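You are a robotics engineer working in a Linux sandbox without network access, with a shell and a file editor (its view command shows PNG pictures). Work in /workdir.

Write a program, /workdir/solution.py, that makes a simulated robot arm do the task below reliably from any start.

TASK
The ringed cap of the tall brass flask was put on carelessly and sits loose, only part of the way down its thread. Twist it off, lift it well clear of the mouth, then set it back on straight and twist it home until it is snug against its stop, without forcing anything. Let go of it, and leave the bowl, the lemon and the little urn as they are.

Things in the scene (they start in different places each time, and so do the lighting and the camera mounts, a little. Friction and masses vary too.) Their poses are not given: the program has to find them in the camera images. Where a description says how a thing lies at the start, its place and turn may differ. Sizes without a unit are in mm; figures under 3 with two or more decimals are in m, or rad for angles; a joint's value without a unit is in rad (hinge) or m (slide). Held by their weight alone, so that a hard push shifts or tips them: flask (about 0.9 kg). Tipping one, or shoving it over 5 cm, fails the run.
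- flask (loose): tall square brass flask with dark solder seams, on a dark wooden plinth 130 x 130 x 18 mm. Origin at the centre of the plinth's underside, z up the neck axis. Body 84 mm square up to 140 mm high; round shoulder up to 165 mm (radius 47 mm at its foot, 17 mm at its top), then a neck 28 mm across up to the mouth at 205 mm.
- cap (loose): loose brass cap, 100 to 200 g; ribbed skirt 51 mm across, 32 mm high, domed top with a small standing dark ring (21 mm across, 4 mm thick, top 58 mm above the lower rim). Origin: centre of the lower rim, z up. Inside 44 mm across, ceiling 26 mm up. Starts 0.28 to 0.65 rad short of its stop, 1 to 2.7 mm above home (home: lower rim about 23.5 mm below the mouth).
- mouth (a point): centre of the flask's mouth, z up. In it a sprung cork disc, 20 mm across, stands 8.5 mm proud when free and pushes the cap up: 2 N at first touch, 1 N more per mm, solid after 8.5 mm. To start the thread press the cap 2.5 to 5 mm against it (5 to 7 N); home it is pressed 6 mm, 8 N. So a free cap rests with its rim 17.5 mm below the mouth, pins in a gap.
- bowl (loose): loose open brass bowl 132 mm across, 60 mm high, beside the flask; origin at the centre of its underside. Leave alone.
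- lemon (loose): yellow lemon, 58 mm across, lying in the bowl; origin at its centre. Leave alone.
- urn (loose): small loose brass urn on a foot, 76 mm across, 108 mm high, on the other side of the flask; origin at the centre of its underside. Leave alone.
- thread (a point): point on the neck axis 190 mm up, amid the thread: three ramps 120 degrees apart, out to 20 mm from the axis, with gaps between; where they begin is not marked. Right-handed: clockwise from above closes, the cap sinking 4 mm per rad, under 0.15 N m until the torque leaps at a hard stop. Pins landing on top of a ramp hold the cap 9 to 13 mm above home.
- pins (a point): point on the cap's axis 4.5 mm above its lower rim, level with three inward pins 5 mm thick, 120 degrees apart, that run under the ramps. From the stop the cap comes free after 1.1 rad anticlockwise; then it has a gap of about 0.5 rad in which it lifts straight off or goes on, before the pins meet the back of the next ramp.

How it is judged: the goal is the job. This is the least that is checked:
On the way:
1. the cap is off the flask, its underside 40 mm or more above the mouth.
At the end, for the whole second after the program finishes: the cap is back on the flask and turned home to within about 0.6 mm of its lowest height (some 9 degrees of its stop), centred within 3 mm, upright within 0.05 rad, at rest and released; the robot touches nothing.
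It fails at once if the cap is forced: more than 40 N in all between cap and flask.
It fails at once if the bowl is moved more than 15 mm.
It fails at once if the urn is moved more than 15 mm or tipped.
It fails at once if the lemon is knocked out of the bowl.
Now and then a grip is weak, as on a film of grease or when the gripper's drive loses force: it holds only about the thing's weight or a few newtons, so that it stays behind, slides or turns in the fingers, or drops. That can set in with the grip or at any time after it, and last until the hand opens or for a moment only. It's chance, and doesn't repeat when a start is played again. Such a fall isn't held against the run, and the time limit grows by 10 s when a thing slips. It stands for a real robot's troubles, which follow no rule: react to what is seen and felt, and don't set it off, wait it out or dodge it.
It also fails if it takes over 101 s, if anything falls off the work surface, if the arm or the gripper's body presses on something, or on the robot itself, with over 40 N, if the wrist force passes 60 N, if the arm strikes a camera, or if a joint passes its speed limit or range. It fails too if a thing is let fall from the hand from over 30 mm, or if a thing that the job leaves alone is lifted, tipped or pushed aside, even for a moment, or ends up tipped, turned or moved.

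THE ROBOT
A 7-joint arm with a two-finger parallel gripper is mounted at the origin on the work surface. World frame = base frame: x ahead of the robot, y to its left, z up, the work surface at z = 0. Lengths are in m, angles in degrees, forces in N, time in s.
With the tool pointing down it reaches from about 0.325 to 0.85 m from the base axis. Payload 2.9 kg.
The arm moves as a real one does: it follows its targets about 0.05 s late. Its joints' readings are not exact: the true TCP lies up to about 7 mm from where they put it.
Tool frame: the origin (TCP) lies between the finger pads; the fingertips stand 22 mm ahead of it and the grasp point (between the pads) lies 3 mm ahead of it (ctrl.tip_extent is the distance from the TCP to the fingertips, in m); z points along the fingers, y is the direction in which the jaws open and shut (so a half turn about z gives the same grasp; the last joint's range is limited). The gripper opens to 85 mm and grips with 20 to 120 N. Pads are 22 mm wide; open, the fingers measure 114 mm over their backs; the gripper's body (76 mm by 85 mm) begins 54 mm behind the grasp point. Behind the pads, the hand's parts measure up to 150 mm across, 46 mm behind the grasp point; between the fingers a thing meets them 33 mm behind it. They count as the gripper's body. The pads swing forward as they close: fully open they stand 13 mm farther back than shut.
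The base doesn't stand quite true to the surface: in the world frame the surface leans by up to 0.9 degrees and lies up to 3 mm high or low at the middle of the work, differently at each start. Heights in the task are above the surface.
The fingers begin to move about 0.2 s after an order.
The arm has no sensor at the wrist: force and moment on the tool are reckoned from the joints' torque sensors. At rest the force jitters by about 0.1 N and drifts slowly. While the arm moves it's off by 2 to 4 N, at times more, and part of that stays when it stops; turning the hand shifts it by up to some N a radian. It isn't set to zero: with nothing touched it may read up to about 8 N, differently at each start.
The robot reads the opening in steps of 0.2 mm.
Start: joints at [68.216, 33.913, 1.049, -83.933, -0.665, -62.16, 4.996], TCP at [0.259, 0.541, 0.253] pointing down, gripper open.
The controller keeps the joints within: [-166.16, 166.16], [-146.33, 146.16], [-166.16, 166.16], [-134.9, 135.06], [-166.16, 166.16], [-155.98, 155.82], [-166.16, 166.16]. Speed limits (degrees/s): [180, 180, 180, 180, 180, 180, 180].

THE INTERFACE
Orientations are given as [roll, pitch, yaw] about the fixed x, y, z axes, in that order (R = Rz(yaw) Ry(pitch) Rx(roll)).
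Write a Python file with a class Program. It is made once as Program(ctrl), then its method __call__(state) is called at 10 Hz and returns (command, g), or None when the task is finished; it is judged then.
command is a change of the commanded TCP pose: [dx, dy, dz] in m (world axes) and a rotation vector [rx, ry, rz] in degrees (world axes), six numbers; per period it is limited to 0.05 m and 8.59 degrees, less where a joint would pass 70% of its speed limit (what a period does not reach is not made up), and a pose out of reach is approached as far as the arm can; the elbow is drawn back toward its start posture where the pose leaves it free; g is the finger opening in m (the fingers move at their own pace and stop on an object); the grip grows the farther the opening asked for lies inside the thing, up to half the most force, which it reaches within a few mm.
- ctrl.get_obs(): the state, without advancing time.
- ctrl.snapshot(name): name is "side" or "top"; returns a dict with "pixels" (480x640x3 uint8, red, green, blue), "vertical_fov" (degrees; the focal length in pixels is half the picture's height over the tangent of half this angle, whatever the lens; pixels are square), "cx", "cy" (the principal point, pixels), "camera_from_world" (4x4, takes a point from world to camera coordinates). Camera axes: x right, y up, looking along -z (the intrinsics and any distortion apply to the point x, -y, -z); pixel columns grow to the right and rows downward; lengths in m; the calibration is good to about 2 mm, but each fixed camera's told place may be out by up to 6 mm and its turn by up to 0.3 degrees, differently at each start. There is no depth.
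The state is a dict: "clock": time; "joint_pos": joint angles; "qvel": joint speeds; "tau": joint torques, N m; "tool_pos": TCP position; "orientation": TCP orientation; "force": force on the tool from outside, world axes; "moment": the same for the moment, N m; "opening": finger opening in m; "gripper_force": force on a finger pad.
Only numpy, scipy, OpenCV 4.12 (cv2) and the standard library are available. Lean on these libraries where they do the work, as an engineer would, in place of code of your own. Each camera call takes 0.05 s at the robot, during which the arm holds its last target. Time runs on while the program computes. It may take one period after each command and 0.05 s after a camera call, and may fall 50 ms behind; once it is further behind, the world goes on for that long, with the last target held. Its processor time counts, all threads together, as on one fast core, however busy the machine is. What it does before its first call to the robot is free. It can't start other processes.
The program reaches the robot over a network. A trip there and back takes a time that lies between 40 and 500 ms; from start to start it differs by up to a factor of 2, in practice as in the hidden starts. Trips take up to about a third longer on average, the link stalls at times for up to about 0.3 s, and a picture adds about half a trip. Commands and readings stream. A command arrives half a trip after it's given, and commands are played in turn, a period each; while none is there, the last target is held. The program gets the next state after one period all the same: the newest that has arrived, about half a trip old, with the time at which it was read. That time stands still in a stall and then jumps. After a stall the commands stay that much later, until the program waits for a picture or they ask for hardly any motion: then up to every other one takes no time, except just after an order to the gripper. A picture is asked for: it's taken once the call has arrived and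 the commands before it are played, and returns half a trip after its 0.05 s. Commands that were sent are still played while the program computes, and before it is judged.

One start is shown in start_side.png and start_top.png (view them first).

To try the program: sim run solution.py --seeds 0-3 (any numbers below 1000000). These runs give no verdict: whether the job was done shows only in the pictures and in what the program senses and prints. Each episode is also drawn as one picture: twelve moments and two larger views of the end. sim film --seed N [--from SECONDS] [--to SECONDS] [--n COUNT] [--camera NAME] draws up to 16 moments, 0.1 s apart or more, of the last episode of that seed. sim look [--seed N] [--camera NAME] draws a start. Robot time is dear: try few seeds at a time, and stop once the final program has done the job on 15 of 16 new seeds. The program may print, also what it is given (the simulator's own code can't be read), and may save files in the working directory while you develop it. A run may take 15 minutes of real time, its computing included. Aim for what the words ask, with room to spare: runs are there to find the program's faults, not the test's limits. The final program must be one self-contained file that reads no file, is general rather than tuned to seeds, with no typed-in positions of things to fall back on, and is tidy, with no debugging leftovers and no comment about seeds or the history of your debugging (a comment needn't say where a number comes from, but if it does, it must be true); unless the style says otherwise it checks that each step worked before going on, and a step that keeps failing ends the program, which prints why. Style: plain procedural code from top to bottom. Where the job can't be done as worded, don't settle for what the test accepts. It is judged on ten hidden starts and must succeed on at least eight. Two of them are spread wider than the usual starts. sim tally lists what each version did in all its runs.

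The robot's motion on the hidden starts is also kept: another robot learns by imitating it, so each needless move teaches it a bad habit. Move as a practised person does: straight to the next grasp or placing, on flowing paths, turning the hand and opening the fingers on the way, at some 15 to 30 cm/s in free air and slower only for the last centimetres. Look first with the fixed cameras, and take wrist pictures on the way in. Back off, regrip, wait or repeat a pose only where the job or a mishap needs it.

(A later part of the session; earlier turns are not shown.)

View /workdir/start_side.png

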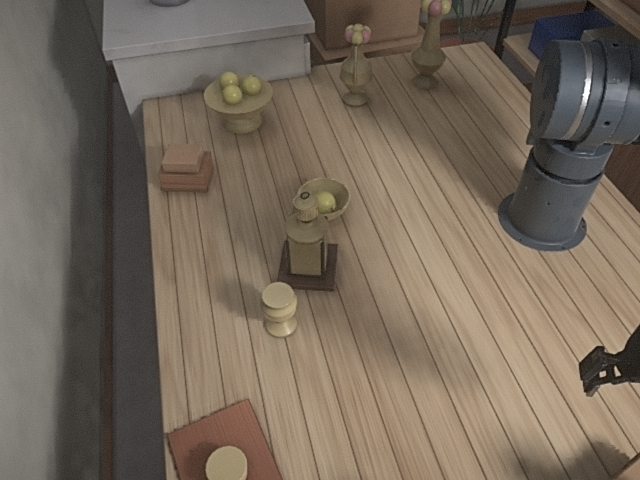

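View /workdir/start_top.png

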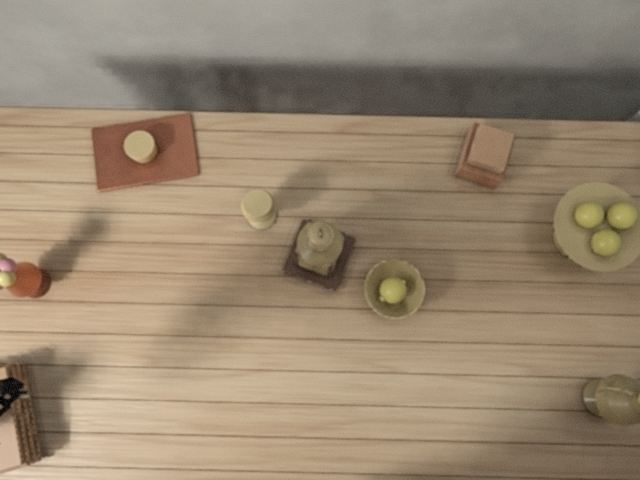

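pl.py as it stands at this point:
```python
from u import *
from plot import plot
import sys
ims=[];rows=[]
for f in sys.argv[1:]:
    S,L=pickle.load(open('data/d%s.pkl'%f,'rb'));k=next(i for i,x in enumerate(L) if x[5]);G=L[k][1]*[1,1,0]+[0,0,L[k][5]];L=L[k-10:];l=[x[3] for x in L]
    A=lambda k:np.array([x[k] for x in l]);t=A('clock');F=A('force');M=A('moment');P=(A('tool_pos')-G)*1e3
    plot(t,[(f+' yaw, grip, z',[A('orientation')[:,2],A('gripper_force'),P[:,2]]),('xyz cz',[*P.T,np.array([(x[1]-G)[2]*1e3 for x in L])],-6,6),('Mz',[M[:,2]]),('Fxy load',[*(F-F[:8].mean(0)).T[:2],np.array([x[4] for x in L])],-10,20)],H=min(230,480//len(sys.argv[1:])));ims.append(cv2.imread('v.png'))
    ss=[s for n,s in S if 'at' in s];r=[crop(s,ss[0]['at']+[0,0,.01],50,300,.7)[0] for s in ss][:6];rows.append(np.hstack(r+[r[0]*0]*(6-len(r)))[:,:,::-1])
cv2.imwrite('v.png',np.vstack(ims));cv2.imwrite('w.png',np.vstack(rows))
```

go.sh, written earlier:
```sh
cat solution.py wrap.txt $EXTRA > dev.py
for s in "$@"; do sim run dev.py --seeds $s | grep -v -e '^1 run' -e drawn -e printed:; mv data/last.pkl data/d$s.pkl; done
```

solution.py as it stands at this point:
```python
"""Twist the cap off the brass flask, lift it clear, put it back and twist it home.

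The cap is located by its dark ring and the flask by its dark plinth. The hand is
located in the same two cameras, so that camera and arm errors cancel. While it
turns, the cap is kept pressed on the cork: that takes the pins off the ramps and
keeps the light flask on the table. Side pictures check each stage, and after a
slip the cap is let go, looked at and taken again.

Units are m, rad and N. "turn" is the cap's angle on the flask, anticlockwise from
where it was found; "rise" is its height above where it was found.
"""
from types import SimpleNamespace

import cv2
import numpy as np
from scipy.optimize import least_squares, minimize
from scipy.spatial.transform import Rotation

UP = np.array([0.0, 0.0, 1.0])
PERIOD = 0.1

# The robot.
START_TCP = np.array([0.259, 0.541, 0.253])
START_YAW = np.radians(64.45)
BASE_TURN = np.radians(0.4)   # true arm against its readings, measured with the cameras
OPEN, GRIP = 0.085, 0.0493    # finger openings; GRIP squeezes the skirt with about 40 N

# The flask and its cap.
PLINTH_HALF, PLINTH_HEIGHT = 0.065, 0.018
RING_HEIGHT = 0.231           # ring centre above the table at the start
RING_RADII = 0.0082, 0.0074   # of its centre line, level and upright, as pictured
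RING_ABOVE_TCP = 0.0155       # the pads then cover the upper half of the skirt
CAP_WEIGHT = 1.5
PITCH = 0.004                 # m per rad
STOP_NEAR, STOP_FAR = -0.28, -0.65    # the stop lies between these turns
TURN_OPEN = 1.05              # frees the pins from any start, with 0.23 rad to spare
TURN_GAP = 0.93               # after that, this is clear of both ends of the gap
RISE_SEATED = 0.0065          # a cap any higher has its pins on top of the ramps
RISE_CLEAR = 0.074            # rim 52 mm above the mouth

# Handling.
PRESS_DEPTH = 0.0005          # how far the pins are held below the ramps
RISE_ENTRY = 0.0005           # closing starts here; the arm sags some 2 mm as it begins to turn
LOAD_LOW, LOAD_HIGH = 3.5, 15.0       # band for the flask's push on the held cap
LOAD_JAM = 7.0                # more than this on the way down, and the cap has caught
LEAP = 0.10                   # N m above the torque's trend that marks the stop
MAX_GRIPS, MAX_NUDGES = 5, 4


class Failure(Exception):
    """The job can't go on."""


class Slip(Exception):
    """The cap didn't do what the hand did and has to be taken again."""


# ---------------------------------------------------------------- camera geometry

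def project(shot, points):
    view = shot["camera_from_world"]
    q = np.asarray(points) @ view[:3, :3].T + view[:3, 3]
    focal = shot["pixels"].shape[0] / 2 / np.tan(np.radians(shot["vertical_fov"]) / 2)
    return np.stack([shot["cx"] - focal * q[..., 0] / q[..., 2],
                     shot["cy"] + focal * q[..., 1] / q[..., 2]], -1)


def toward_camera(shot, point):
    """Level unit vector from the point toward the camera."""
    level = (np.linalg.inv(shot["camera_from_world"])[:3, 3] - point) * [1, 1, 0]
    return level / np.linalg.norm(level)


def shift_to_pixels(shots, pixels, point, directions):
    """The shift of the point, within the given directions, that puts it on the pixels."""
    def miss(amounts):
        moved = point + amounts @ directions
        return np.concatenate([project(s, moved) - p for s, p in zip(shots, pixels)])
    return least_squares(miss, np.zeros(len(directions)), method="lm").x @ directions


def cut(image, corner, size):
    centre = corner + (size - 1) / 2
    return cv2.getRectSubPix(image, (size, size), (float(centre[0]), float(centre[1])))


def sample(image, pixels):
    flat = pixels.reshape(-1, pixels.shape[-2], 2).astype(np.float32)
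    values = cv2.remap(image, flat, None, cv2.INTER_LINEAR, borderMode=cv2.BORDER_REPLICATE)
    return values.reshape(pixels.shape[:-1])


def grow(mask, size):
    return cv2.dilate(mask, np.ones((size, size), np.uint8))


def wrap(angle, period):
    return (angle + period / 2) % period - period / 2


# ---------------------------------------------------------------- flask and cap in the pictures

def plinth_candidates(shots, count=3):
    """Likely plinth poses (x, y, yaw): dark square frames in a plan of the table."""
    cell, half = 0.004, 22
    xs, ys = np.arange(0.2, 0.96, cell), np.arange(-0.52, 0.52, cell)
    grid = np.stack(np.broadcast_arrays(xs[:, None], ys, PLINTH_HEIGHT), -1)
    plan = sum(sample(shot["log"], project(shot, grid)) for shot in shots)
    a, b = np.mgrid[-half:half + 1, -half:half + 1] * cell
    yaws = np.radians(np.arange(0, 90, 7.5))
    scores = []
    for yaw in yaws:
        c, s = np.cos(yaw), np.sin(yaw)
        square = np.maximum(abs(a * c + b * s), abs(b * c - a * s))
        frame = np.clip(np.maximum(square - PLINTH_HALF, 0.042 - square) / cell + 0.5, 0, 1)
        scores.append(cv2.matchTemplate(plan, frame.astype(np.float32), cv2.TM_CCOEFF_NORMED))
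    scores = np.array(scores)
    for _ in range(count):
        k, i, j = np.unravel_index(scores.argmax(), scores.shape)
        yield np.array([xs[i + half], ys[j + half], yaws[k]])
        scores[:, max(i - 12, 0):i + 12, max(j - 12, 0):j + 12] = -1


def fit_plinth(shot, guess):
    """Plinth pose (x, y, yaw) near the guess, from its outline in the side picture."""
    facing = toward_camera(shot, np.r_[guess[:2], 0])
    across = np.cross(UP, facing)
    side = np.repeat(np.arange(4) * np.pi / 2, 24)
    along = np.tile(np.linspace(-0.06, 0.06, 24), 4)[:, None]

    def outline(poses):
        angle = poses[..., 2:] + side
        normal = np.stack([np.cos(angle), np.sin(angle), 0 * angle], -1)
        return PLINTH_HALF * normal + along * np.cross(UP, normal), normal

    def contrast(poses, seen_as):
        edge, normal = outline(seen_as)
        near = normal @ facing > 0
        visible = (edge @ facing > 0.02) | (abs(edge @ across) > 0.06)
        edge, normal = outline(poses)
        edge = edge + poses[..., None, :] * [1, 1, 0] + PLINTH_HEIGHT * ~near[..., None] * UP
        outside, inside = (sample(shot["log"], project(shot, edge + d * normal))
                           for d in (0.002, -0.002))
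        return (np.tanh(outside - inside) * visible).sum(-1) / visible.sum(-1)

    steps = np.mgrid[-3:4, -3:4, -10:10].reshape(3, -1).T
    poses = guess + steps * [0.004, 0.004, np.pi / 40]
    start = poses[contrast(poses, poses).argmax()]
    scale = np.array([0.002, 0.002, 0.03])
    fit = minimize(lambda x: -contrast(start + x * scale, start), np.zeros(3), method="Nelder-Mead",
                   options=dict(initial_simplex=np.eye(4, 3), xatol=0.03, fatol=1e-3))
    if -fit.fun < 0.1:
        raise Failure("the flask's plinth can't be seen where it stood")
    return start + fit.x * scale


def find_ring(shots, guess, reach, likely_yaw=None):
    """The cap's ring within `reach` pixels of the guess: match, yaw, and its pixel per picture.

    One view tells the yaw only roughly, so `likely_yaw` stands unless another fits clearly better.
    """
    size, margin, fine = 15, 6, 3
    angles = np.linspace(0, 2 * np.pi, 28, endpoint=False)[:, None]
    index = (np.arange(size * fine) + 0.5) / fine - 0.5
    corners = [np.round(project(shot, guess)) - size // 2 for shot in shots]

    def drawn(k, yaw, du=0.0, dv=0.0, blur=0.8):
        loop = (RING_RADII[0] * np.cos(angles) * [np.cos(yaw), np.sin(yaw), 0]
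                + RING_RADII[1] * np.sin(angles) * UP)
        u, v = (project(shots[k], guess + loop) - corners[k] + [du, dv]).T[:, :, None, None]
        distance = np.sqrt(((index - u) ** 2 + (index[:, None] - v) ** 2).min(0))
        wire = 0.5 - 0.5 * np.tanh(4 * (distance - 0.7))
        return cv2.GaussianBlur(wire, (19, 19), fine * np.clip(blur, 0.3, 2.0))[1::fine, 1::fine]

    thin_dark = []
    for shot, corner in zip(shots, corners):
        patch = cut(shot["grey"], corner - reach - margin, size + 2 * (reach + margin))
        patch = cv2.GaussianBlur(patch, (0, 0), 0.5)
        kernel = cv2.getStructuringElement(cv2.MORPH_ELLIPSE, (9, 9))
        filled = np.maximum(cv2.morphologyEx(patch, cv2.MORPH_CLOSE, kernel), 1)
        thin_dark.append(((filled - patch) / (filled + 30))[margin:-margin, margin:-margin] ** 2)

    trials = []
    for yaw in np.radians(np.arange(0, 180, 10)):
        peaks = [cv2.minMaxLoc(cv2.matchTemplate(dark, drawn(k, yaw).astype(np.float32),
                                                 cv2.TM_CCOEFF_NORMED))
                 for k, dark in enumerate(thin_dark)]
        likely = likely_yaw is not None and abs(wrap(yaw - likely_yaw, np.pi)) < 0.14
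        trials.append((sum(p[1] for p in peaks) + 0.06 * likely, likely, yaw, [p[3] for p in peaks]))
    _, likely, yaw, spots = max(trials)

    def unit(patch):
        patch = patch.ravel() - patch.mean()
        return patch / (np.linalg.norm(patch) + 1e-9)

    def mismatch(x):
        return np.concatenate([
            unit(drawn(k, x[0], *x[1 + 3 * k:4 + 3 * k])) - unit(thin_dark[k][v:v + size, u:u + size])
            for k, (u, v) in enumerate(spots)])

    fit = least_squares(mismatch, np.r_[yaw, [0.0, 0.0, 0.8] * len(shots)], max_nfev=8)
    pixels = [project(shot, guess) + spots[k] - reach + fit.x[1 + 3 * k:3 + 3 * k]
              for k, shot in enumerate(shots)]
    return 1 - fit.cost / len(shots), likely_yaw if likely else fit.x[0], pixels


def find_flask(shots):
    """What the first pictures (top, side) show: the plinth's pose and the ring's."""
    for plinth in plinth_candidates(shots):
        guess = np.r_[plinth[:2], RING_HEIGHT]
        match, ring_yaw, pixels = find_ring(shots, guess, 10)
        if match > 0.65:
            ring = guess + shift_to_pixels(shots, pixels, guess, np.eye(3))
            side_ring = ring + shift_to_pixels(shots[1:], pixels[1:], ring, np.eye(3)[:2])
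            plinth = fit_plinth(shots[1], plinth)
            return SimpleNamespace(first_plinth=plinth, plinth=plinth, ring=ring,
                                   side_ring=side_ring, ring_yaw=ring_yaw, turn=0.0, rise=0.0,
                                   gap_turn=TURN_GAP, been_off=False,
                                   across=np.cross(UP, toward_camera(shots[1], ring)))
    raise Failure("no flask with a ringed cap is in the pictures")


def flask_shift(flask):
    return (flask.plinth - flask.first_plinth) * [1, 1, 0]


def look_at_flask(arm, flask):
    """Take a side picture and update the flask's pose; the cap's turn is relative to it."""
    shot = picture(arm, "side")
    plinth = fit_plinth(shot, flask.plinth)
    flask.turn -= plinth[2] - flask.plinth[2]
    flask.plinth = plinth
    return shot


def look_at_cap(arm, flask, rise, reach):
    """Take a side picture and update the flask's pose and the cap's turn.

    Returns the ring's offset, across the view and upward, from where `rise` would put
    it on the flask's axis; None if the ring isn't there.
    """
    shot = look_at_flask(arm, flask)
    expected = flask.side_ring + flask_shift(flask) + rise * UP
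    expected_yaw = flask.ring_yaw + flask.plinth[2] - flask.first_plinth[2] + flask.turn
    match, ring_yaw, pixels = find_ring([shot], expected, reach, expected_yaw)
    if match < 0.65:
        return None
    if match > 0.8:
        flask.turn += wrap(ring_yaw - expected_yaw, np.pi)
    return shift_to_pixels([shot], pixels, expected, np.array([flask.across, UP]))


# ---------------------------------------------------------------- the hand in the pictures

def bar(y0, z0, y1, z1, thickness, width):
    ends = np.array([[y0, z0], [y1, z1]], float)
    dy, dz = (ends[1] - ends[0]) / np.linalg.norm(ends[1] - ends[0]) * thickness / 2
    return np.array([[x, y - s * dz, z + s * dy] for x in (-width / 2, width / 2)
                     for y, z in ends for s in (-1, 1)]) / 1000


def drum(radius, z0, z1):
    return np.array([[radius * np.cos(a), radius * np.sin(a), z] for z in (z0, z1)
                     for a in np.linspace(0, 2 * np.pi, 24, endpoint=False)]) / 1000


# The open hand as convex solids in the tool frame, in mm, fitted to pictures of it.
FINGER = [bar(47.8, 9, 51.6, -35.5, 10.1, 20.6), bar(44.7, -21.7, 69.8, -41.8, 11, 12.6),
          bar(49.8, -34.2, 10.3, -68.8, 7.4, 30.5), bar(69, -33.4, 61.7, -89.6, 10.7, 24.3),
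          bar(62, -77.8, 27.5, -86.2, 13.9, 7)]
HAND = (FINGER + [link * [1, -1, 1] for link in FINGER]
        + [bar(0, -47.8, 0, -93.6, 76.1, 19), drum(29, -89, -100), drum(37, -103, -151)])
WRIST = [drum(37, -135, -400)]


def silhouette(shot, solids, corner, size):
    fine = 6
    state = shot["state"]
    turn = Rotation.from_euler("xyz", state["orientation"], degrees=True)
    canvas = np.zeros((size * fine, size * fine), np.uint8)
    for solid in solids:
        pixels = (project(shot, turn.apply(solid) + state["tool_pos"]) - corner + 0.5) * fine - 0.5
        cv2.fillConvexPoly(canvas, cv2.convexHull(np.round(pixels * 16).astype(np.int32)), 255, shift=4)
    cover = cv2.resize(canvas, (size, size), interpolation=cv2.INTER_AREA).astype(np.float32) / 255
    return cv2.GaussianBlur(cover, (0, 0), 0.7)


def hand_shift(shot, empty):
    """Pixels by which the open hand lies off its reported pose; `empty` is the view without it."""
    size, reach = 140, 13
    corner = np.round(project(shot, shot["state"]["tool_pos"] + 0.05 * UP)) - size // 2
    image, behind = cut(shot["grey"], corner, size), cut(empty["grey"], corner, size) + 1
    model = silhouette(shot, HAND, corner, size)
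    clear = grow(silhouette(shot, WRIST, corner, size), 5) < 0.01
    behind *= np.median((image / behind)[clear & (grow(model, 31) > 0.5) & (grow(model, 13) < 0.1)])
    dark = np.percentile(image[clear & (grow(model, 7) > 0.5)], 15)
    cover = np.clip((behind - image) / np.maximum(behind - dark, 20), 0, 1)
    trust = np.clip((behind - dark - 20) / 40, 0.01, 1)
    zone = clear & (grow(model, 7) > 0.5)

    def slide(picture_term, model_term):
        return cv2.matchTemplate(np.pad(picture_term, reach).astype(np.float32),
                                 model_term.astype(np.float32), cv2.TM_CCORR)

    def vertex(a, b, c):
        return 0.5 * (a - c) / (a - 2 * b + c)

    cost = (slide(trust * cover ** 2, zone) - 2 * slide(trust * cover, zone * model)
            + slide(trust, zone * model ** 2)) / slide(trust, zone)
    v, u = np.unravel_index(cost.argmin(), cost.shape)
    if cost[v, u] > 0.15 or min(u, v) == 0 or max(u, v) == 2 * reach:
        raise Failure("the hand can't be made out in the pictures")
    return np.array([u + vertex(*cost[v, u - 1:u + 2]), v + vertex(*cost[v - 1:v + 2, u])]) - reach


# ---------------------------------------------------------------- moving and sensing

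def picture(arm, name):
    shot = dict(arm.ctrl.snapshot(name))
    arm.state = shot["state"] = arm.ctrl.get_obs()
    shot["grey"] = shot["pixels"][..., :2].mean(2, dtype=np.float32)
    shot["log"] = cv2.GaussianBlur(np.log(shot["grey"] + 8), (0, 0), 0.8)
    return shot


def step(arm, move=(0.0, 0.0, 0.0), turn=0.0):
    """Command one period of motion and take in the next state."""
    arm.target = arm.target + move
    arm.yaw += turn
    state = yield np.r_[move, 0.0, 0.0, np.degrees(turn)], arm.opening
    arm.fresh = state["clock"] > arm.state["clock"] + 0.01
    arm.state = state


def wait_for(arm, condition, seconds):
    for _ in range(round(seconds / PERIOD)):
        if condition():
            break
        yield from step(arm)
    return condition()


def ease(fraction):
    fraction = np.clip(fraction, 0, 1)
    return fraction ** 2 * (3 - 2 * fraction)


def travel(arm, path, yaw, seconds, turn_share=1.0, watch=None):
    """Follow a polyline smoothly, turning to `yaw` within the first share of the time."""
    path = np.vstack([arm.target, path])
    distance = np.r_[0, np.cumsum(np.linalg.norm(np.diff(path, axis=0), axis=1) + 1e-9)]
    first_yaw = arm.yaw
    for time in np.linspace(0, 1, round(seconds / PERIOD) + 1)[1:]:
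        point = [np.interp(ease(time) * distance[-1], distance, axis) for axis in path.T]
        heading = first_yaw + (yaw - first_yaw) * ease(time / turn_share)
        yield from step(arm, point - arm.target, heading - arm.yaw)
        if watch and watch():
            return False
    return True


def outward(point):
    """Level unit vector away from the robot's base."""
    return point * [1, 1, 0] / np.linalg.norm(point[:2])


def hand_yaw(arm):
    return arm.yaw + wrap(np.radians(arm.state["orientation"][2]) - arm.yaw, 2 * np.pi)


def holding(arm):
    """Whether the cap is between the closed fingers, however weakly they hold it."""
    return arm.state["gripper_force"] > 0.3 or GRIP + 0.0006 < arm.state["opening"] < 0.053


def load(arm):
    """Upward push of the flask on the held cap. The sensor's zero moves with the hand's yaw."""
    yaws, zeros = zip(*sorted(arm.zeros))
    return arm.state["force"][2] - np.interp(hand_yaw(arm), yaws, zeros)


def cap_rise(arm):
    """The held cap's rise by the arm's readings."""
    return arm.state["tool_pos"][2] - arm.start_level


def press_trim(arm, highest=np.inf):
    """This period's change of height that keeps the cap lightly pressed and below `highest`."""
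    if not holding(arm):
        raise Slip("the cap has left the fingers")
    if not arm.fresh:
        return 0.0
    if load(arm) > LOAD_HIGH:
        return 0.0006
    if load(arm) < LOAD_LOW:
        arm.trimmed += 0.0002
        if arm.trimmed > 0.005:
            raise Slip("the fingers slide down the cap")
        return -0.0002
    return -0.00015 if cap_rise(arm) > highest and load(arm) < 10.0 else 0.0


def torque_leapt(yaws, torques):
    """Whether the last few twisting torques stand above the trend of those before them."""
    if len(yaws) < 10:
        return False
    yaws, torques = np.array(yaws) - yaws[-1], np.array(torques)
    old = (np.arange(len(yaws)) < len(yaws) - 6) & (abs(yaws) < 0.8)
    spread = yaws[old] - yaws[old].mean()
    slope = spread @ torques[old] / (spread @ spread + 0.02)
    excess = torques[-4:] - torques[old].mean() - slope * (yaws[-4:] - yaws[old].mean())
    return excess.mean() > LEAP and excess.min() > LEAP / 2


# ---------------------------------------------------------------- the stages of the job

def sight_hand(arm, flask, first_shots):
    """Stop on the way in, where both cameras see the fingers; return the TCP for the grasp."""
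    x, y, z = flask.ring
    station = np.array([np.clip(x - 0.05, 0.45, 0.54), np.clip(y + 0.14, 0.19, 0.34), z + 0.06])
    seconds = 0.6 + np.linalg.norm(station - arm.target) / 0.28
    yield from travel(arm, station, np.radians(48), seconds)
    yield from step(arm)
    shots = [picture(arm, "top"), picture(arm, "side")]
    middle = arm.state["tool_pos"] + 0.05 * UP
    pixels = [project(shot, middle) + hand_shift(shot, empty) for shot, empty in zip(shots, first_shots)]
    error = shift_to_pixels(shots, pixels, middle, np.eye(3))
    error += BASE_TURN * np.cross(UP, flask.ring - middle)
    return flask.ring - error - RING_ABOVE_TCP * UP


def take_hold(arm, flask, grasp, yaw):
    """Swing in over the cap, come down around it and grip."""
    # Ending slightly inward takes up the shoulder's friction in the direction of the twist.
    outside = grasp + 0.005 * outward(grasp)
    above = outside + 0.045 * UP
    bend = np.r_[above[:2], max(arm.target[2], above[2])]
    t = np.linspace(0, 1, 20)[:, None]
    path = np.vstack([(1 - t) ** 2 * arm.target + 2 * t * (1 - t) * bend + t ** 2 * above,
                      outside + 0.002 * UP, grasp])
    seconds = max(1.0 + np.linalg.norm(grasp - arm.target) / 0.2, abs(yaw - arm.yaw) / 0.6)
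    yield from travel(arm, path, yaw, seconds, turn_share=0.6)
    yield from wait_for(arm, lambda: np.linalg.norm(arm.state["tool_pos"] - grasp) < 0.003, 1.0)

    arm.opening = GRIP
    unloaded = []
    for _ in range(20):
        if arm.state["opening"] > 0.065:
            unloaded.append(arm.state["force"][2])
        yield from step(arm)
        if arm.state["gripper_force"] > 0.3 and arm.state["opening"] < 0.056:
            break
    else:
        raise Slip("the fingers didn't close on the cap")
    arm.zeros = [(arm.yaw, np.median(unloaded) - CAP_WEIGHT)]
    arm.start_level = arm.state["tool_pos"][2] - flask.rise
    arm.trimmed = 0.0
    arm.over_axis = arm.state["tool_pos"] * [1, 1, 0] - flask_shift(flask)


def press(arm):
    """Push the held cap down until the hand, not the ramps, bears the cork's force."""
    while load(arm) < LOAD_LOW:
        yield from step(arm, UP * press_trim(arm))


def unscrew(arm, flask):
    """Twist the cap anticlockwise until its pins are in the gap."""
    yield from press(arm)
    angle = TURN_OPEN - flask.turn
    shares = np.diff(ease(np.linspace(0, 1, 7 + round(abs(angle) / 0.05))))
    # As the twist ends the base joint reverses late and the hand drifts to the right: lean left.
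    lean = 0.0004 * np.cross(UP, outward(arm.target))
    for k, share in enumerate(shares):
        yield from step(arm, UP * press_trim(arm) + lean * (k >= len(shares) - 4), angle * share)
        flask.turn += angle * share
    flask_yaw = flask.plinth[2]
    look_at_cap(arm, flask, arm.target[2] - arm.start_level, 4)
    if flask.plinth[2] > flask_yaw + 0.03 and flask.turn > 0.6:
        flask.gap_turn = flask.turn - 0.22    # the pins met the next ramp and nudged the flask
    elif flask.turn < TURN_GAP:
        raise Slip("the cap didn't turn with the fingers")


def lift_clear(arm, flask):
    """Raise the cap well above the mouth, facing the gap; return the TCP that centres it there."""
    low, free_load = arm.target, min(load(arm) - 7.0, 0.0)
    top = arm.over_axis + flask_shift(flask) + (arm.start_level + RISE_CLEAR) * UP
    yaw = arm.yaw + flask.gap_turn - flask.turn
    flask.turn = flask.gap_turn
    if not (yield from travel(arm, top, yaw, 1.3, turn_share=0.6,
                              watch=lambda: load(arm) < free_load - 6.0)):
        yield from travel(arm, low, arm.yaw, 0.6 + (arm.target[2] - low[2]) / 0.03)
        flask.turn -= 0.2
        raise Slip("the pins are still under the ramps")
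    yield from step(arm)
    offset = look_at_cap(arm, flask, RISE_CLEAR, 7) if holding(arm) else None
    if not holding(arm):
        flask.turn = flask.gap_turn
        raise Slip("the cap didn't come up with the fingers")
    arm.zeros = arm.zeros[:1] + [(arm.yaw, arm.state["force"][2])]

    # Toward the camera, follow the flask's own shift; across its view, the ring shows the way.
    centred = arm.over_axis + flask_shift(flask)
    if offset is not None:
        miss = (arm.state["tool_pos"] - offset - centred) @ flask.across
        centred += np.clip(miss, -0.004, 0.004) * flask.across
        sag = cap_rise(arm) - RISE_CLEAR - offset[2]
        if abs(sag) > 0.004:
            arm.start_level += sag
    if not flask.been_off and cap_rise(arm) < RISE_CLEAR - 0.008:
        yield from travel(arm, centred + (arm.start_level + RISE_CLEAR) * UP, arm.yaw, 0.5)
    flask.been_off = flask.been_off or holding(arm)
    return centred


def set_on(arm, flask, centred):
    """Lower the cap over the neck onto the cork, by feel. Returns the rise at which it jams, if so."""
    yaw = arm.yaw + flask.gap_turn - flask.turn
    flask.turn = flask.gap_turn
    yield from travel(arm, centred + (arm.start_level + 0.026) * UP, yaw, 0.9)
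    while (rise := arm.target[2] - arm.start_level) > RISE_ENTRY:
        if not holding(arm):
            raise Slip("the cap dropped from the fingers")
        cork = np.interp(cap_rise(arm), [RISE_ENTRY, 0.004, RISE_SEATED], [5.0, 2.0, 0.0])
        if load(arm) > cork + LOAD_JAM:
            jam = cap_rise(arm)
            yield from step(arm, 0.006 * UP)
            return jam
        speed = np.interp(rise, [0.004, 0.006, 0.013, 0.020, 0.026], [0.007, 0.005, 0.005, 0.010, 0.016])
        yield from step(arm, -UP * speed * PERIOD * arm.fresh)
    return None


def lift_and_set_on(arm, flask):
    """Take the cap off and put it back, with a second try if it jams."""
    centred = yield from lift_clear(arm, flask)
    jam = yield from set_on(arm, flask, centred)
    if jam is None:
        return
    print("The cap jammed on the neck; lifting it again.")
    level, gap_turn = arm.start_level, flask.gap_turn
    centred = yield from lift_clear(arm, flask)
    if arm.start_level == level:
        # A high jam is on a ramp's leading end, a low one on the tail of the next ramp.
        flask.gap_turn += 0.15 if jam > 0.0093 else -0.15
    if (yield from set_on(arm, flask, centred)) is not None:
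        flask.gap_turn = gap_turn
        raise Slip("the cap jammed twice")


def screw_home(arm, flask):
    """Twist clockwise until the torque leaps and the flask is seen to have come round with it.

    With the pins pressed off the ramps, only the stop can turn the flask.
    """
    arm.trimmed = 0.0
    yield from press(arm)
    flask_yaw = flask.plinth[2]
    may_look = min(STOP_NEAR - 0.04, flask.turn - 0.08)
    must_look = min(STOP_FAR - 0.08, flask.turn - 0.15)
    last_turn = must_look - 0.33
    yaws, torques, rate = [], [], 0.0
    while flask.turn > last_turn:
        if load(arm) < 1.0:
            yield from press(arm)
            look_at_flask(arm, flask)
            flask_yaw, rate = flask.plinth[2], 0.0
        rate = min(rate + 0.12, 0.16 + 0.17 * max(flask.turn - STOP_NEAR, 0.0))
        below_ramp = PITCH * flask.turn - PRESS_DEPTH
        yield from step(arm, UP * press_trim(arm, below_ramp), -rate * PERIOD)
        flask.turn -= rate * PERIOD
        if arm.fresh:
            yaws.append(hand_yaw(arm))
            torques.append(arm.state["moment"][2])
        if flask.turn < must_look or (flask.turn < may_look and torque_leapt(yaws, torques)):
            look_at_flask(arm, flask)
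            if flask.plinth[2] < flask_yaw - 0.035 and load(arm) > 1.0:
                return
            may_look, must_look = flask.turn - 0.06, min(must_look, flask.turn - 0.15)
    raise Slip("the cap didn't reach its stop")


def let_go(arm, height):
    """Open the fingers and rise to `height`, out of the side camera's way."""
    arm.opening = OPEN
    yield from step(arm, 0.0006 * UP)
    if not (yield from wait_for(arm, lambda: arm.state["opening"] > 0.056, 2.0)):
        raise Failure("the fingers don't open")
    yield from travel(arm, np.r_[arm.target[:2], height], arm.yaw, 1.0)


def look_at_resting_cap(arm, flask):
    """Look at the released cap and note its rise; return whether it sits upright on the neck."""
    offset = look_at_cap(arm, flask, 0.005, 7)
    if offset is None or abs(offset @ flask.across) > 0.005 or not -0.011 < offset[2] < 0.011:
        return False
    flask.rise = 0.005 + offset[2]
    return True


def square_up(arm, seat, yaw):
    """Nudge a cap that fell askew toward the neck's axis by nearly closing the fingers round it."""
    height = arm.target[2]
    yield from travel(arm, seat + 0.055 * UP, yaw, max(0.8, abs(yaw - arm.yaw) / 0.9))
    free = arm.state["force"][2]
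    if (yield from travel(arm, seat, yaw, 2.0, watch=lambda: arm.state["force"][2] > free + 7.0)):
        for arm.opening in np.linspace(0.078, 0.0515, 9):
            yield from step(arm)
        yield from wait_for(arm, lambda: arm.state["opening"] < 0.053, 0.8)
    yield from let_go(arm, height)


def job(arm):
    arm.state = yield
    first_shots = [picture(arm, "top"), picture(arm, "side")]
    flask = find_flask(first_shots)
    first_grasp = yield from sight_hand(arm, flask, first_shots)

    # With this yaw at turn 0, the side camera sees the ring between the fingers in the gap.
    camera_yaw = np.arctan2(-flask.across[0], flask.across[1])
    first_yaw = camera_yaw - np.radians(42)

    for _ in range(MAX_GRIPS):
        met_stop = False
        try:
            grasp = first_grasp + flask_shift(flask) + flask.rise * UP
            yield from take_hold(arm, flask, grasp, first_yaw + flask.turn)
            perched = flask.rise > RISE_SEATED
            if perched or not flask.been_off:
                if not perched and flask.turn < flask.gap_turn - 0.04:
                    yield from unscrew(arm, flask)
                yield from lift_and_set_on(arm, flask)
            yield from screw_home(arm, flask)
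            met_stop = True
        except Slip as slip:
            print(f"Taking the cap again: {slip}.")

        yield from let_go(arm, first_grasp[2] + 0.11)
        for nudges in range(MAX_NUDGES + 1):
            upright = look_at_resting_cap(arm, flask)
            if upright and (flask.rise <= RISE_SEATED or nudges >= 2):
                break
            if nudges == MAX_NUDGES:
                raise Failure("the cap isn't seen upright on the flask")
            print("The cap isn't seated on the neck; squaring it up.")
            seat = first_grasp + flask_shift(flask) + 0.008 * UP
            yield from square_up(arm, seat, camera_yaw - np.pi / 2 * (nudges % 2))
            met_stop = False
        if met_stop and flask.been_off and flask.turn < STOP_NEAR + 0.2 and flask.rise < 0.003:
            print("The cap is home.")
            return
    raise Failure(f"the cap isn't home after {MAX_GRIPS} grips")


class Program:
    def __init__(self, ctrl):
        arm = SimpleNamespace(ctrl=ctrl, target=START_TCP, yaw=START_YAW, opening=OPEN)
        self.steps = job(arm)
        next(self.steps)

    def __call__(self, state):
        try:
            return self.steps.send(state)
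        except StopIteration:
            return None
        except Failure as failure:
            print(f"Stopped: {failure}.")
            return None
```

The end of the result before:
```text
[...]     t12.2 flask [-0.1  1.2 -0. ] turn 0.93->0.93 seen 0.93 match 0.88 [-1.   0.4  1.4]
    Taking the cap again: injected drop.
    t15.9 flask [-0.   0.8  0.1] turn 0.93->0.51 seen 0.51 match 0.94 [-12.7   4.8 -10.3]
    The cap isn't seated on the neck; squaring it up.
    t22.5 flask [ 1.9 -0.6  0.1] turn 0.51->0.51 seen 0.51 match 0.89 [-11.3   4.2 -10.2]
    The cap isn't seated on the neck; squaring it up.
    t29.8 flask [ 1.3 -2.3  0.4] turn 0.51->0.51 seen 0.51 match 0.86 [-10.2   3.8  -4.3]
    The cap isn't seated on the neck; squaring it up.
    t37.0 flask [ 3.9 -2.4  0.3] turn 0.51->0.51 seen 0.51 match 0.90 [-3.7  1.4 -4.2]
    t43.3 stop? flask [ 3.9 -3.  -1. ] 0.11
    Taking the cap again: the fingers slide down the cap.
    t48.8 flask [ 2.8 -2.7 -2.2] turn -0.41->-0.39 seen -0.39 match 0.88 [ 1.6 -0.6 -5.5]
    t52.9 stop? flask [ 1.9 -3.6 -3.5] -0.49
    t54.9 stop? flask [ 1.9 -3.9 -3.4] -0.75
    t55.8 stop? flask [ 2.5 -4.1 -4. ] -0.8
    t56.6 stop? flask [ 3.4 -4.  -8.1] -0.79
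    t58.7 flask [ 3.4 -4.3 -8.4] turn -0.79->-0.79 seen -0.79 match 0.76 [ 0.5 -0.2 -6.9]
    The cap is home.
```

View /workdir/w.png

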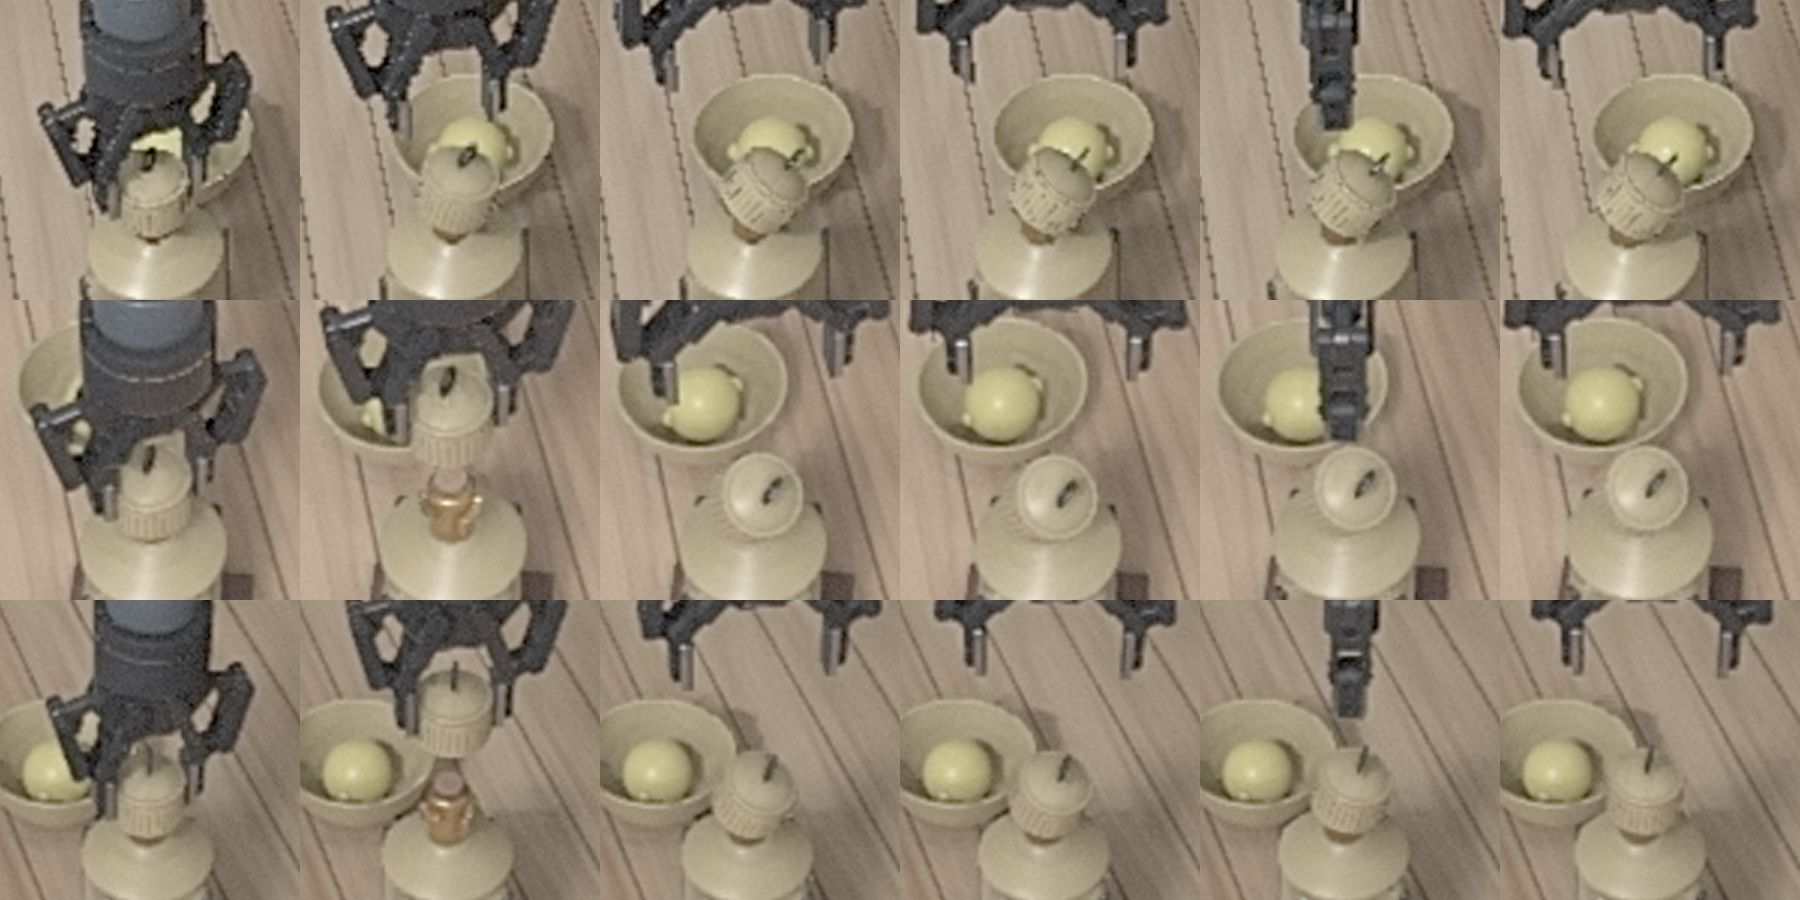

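```bash
cd /workdir; python3 - <<'E'
s=open('solution.py').read()
def rep(a,b):
    global s
    assert a in s,a
    s=s.replace(a,b)
def between(a,b,new):
    global s
    i=s.index(a);j=s.index(b,i);s=s[:i]+new+s[j:]
rep("PERIOD = 0.1","LEVEL = np.array([1.0, 1.0, 0.0])\nNO_TILT = np.zeros(3)\nPERIOD = 0.1")
s=s.replace("[1, 1, 0]","LEVEL")
rep("MAX_GRIPS, MAX_NUDGES = 5, 4","MAX_GRIPS = 6")
rep("RING_ABOVE_TCP =","RING_ABOVE_PIVOT = 0.044      # a cap that falls askew leans about the thread's level\nRING_ABOVE_TCP =")
rep("likely_yaw=None):","likely_yaw=None, tilt=NO_TILT):")
rep("    corners = [np.round(project(shot, guess)) - size // 2 for shot in shots]\n","    corners = [np.round(project(shot, guess)) - size // 2 for shot in shots]\n    leaning = Rotation.from_rotvec(tilt).as_matrix().T\n")
rep("guess + loop)","guess + loop @ leaning)")
rep("def flask_shift(flask):",'''def find_leaning_cap(shots, flask):
    """A cap that isn't seated: its ring's place, its tilt (rotation vector) and the ring's yaw."""
    pivot = flask.ring + flask_shift(flask) - RING_ABOVE_PIVOT * UP

    def tilt_toward(ring):
        return Rotation.align_vectors([ring - pivot], [UP])[0].as_rotvec()

    def locate(guess, reach):
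        match, yaw, pixels = find_ring(shots, guess, reach, tilt=tilt_toward(guess))
        ring = guess + shift_to_pixels(shots, pixels, guess, np.eye(3))
        plausible = 0.038 < np.linalg.norm(ring - pivot) < 0.072
        return match * plausible, ring, yaw

    guesses = [pivot + 0.055 * np.array([np.sin(lean) * np.cos(a), np.sin(lean) * np.sin(a), np.cos(lean)])
               for lean, count in ((0.2, 4), (0.6, 10))
               for a in np.linspace(0, 2 * np.pi, count, endpoint=False)]
    _, rough, _ = max((locate(guess, 7) for guess in guesses), key=lambda found: found[0])
    match, ring, yaw = locate(rough, 3)
    if match < 0.7:
        raise Failure("the cap is no longer on the flask")
    return ring, tilt_toward(ring), yaw


def flask_shift(flask):''')
between("def step(","def wait_for(",'''def step(arm, move=(0.0, 0.0, 0.0), turn=0.0, tilt=None):
    """Command one period of motion and take in the next state."""
    tilt = arm.tilt if tilt is None else tilt
    rotation = Rotation.from_rotvec(tilt) * Rotation.from_rotvec(turn * UP) * Rotation.from_rotvec(-arm.tilt)
    arm.target, arm.yaw, arm.tilt = arm.target + move, arm.yaw + turn, tilt
    state = yield np.r_[move, rotation.as_rotvec(degrees=True)], arm.opening
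    arm.fresh = state["clock"] > arm.state["clock"] + 0.01
    arm.state = state


''')
between("def travel(","def outward(",'''def travel(arm, path, yaw, seconds, tilt=NO_TILT, watch=None):
    """Follow a polyline smoothly; False if `watch` cut it short.

    The hand turns and takes on a tilt early on the way, and sheds a tilt late.
    """
    path = np.vstack([arm.target, path])
    distance = np.r_[0, np.cumsum(np.linalg.norm(np.diff(path, axis=0), axis=1) + 1e-9)]
    first_yaw, first_tilt = arm.yaw, arm.tilt
    seconds = max(seconds, 2.5 * np.hypot(yaw - first_yaw, np.linalg.norm(tilt - first_tilt)))
    for time in np.linspace(0, 1, round(seconds / PERIOD) + 1)[1:]:
        point = [np.interp(ease(time) * distance[-1], distance, axis) for axis in path.T]
        early, late = ease(time / 0.6), ease((time - 0.4) / 0.6)
        yield from step(arm, point - arm.target, first_yaw + (yaw - first_yaw) * early - arm.yaw,
                        first_tilt + (tilt - first_tilt) * (early if tilt.any() else late))
        if watch and watch():
            return False
    return True


def tilted_up(tilt):
    return Rotation.from_rotvec(tilt).apply(UP)


''')
between("def take_hold(","    yield from wait_for(arm, lambda: np.linalg",'''def take_hold(arm, flask, ring, tilt, yaw):
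    """Swing in over the cap, come down around it along its axis and grip."""
    axis = tilted_up(tilt)
    grasp = ring - arm.error - RING_ABOVE_TCP * axis
    # Ending slightly inward takes up the shoulder's friction in the direction of the twist.
    outside = grasp + 0.005 * outward(grasp)
    above = outside + 0.045 * axis
    bend = above + max(arm.target[2] - above[2], 0.0) * axis
    t = np.linspace(0, 1, 20)[:, None]
    path = np.vstack([(1 - t) ** 2 * arm.target + 2 * t * (1 - t) * bend + t ** 2 * above,
                      outside + 0.002 * axis, grasp])
    yield from travel(arm, path, yaw, 1.0 + np.linalg.norm(grasp - arm.target) / 0.2, tilt)
''')
between('    arm.start_level = arm.state["tool_pos"][2] - flask.rise',"def press(",'''    arm.trimmed = 0.0
    # The TCP that would hold the cap, in this grip, where it was first found.
    origin = flask.ring - arm.error - RING_ABOVE_TCP * UP + arm.state["tool_pos"] - grasp
    arm.over_axis, arm.start_level = origin * LEVEL, origin[2]


''')
rep('where both cameras see the fingers; return the TCP for the grasp."""','where both cameras see the fingers, and measure the arm\'s error."""')
rep('''    error += BASE_TURN * np.cross(UP, flask.ring - middle)
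    return flask.ring - error - RING_ABOVE_TCP * UP
''','''    arm.error = error + BASE_TURN * np.cross(UP, flask.ring - middle)
''')
rep("    angle = TURN_OPEN - flask.turn\n","    angle, cork = TURN_OPEN - flask.turn, load(arm)\n")
rep('''    flask_yaw = flask.plinth[2]
    look_at_cap(arm, flask, arm.target''','''    arm.zeros.append((arm.yaw, arm.state["force"][2] - cork))
    flask_yaw = flask.plinth[2]
    look_at_cap(arm, flask, arm.target''')
rep("    low, free_load = arm.target, min(load(arm) - 7.0, 0.0)\n","    low, tilt = arm.target, arm.tilt\n")
between("    if not (yield from travel(arm, top, yaw, 1.3","        flask.turn -= 0.2",'''    path = [low + 0.03 * tilted_up(tilt), top] if tilt.any() else top
    if not (yield from travel(arm, path, yaw, 1.3, watch=lambda: load(arm) < LOAD_SNAG)):
        yield from travel(arm, low, arm.yaw, 0.6 + (arm.target[2] - low[2]) / 0.03, tilt)
''')
rep("LOAD_JAM =","LOAD_SNAG = -6.5              # less than this on the way up, and the flask is coming too\nLOAD_JAM =")
between("def let_go(","class Program",'''def let_go(arm, flask):
    """Open the fingers and rise out of the side camera's way."""
    arm.opening = OPEN
    yield from step(arm, 0.0006 * UP)
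    if not (yield from wait_for(arm, lambda: arm.state["opening"] > 0.056, 2.0)):
        raise Failure("the fingers don't open")
    clear = arm.target + 0.03 * tilted_up(arm.tilt)
    yield from travel(arm, [clear, np.r_[clear[:2], flask.ring[2] + 0.09]], arm.yaw, 1.0)


def seated_rise(arm, flask):
    """Look at the released cap: its rise if it sits upright in the gap or the thread, else None."""
    turn, flask_yaw = flask.turn, flask.plinth[2]
    offset = look_at_cap(arm, flask, 0.0, 6)
    if offset is not None and abs(offset @ flask.across) < 0.004 and abs(offset[2]) < RISE_SEATED:
        return offset[2]
    flask.turn = turn - (flask.plinth[2] - flask_yaw)
    return None


def sight_leaning_cap(arm, flask):
    """Move out of the top camera's way and locate the unseated cap: its ring's place and its tilt."""
    side = picture(arm, "side")
    yield from travel(arm, arm.target + [0.0, 0.18, 0.0], arm.yaw, 1.2)
    ring, tilt, ring_yaw = find_leaning_cap([picture(arm, "top"), side], flask)
    flask.turn += wrap(ring_yaw - expected_ring_yaw(flask), np.pi)
    return ring, tilt


def job(arm):
    arm.state = yield
    first_shots = [picture(arm, "top"), picture(arm, "side")]
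    flask = find_flask(first_shots)
    yield from sight_hand(arm, flask, first_shots)

    # With this yaw at turn 0, the side camera sees the ring between the fingers in the gap.
    first_yaw = np.arctan2(-flask.across[0], flask.across[1]) - np.radians(42)

    rise = 0.0
    for _ in range(MAX_GRIPS):
        seated, met_stop = rise is not None, False
        if seated:
            ring, tilt = flask.ring + flask_shift(flask) + rise * UP, NO_TILT
        else:
            ring, tilt = yield from sight_leaning_cap(arm, flask)
        try:
            yield from take_hold(arm, flask, ring, tilt, first_yaw + flask.turn)
            if seated and not flask.been_off and flask.turn < flask.gap_turn - 0.04:
                yield from unscrew(arm, flask)
            if not (seated and flask.been_off):
                yield from lift_and_set_on(arm, flask)
            yield from screw_home(arm, flask)
            met_stop = True
        except Slip as slip:
            print(f"Taking the cap again: {slip}.")

        yield from let_go(arm, flask)
        rise = seated_rise(arm, flask)
        if met_stop and rise is not None and rise < 0.003 and flask.turn < STOP_NEAR + 0.2:
            print("The cap is home.")
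            return
    raise Failure(f"the cap isn't home after {MAX_GRIPS} grips")


''')
rep("    expected_yaw = flask.ring_yaw + flask.plinth[2] - flask.first_plinth[2] + flask.turn\n","    expected_yaw = expected_ring_yaw(flask)\n")
rep("def look_at_flask(",'''def expected_ring_yaw(flask):
    return flask.ring_yaw + flask.plinth[2] - flask.first_plinth[2] + flask.turn


def look_at_flask(''')
rep("turn=0.0, rise=0.0,","turn=0.0,")
rep("yaw=START_YAW,","yaw=START_YAW, tilt=NO_TILT,")
rep("    flask.been_off = flask.been_off or holding(arm)\n","    flask.been_off = True\n")
open('solution.py','w').write(s)
w=open('wrap.txt').read()
w=w.replace("def find_ring(*a):\n    r=_fr(*a);","def find_ring(*a,**k):\n    r=_fr(*a,**k);")
w=w.replace("_so=set_on","""_fl=find_leaning_cap
def find_leaning_cap(shots,flask):
    r=_fl(shots,flask);print('  leaning',((r[0]-flask.ring-flask_shift(flask))*1e3).round(1),np.degrees(r[1]).round(),round(_S[-1][1]['ring'][0],2),round(wrap(r[2]-expected_ring_yaw(flask),np.pi),2));return r
_so=set_on""",1)
open('wrap.txt','w').write(w)
E
EXTRA=drop.txt bash go.sh 15; EXTRA=drop2.txt bash go.sh 13 16; python3 pl.py 15 13 16
```

View /workdir/w.png

```text
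seed 15: ran (42.29 s, 0.52 s of it while the program computed)
  peaks (forces smoothed over 0.04 s; joint_speed as a share of its limit): {'wrist_N': 11.31, 'joint_speed': 0.17}
    t9.6 flask [0.2 0.1 0.1] turn 1.05->1.05 seen 1.05 match 0.78 [ 1.4 -0.2  5.3]
    t11.4 flask [0.8 0.5 0.1] turn 0.93->0.93 seen 1.70 match 0.79 [ 1.8 -0.2 14.7]
    Taking the cap again: the cap didn't come up with the fingers.
    t13.3 flask [0.8 0.6 0.1] turn 0.93->0.93 seen 0.93 match 0.93 [ 1.9 -0.3  1. ]
    t17.4 flask [1.1 0.6 0.2] turn 0.93->0.93 seen 0.93 match 0.90 [-0.8  0.1  1.2]
      centring [ 1.  -0.1]
    t24.7 stop? flask [ 1.9  4.3 -2.6] 0.55
    t26.9 stop? flask [ 3.3  4.5 -7.1] 0.37
    Taking the cap again: the fingers slide down the cap.
    t32.7 flask [  4.2   1.2 -13.2] turn -0.40->-0.30 seen -0.30 match 0.92 [-0.1  0.  -0.8]
    t37.8 stop? flask [  5.6   0.9 -16.6] -0.3
    t39.0 stop? flask [  6.4  -1.6 -19.3] -0.39
    t40.8 flask [  6.5  -1.6 -19.9] turn -0.39->-0.38 seen -0.38 match 0.87 [-0.4  0.1 -2. ]
    The cap is home.
seed 13: ran (60.7 s, 2.7 s of it while the program computed)
  peaks (forces smoothed over 0.04 s; joint_speed as a share of its limit): {'wrist_N': 10.12, 'joint_speed': 0.22}
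    t9.5 flask [ 0.1  0.2 -0.1] turn 1.05->1.05 seen 1.05 match 0.96 [ 0.5 -0.1  1.9]
    t11.3 flask [ 0.1 -0.3  0.1] turn 0.93->0.93 seen 0.93 match 0.95 [ 0.6 -0.1 -1. ]
    Taking the cap again: injected drop.
    t15.0 flask [ 0.2 -0.1  0.1] turn 0.93->0.93 seen 0.93 match 0.43 None
      leaning [-0.1 25.6 -1.7] [-31.  -0.   0.] 0.95 0.14
    t22.9 flask [ 1.6  4.2 -0.1] turn 0.93->0.93 seen 0.93 match 0.95 [-0.6  0.1 18.3]
      centring [1.5 4.3]
      JAM 0.013294587751853493
    The cap jammed on the neck; lifting it again.
    t27.9 flask [-0.6  0.3 -0.2] turn 0.93->0.93 seen 0.93 match 0.94 [  1.   -0.2 -13.8]
      centring [-1.5 -4. ]
      JAM 0.011501277580664854
    Taking the cap again: the cap jammed twice.
    t33.0 flask [-0.8 -3.2  0.2] turn 0.93->0.92 seen 0.92 match 0.93 [-2.   0.4  7.8]
      leaning [-2.9 -3.2  2.9] [ 4. -4.  0.] 0.93 0.08
    t40.8 flask [-1.2 -3.3  0.2] turn 0.93->0.93 seen 0.93 match 0.97 [ 0.2 -0.   2.6]
      centring [ 0.  -0.1]
      JAM 0.009569505770779085
    The cap jammed on the neck; lifting it again.
    t46.3 flask [-4.3 -3.5 -5.6] turn 0.93->1.03 seen 1.03 match 0.94 [ 2.  -0.4 -1.3]
      centring [-1.9 -0.5]
    t57.3 stop? flask [ -3.3  -2.8 -19.6] -0.13
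    t59.2 flask [ -3.6  -1.2 -20.9] turn -0.13->-0.11 seen -0.11 match 0.92 [-0.4  0.1 -1.3]
    The cap is home.
seed 16: ran (49.24 s, 1.45 s of it while the program computed)
  peaks (forces smoothed over 0.04 s; joint_speed as a share of its limit): {'wrist_N': 23.62, 'joint_speed': 0.33}
    t10.6 flask [-0.1  0.6 -0. ] turn 1.05->1.05 seen 1.05 match 0.90 [ 0.3 -0.1  5.3]
    t12.5 flask [-0.1  1.   0.3] turn 0.93->0.92 seen 0.92 match 0.87 [-1.2  0.4  4.8]
    Taking the cap again: injected drop.
    t16.2 flask [-0.1  1.   0.3] turn 0.92->0.45 seen 0.45 match 0.92 [-13.1   4.9  -7.3]
      leaning [-8.8 14.3  2.5] [-17. -10.   0.] 0.94 -0.42
    t24.3 flask [-4.6  4.5  0.6] turn 0.93->0.92 seen 0.92 match 0.91 [ 5.  -1.9  3.5]
      centring [-4.3  3.5]
      JAM 0.007490723599619387
    The cap jammed on the neck; lifting it again.
    t30.3 flask [-8.5  2.9  1.2] turn 0.93->0.92 seen 0.92 match 0.80 [ 2.5 -0.9  0.1]
      centring [-3.3 -1.9]
    t40.7 stop? flask [-11.1   0.3   0.2] -0.38
    t43.2 stop? flask [-11.    0.2   0.4] -0.72
    t44.6 stop? flask [-10.9   0.    0.2] -0.87
    t45.6 stop? flask [-10.8  -0.1  -3.3] -0.88
    t47.7 flask [-10.3   1.   -4.9] turn -0.88->-0.85 seen -0.85 match 0.79 [-0.3  0.1 -2.6]
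    The cap is home.
```

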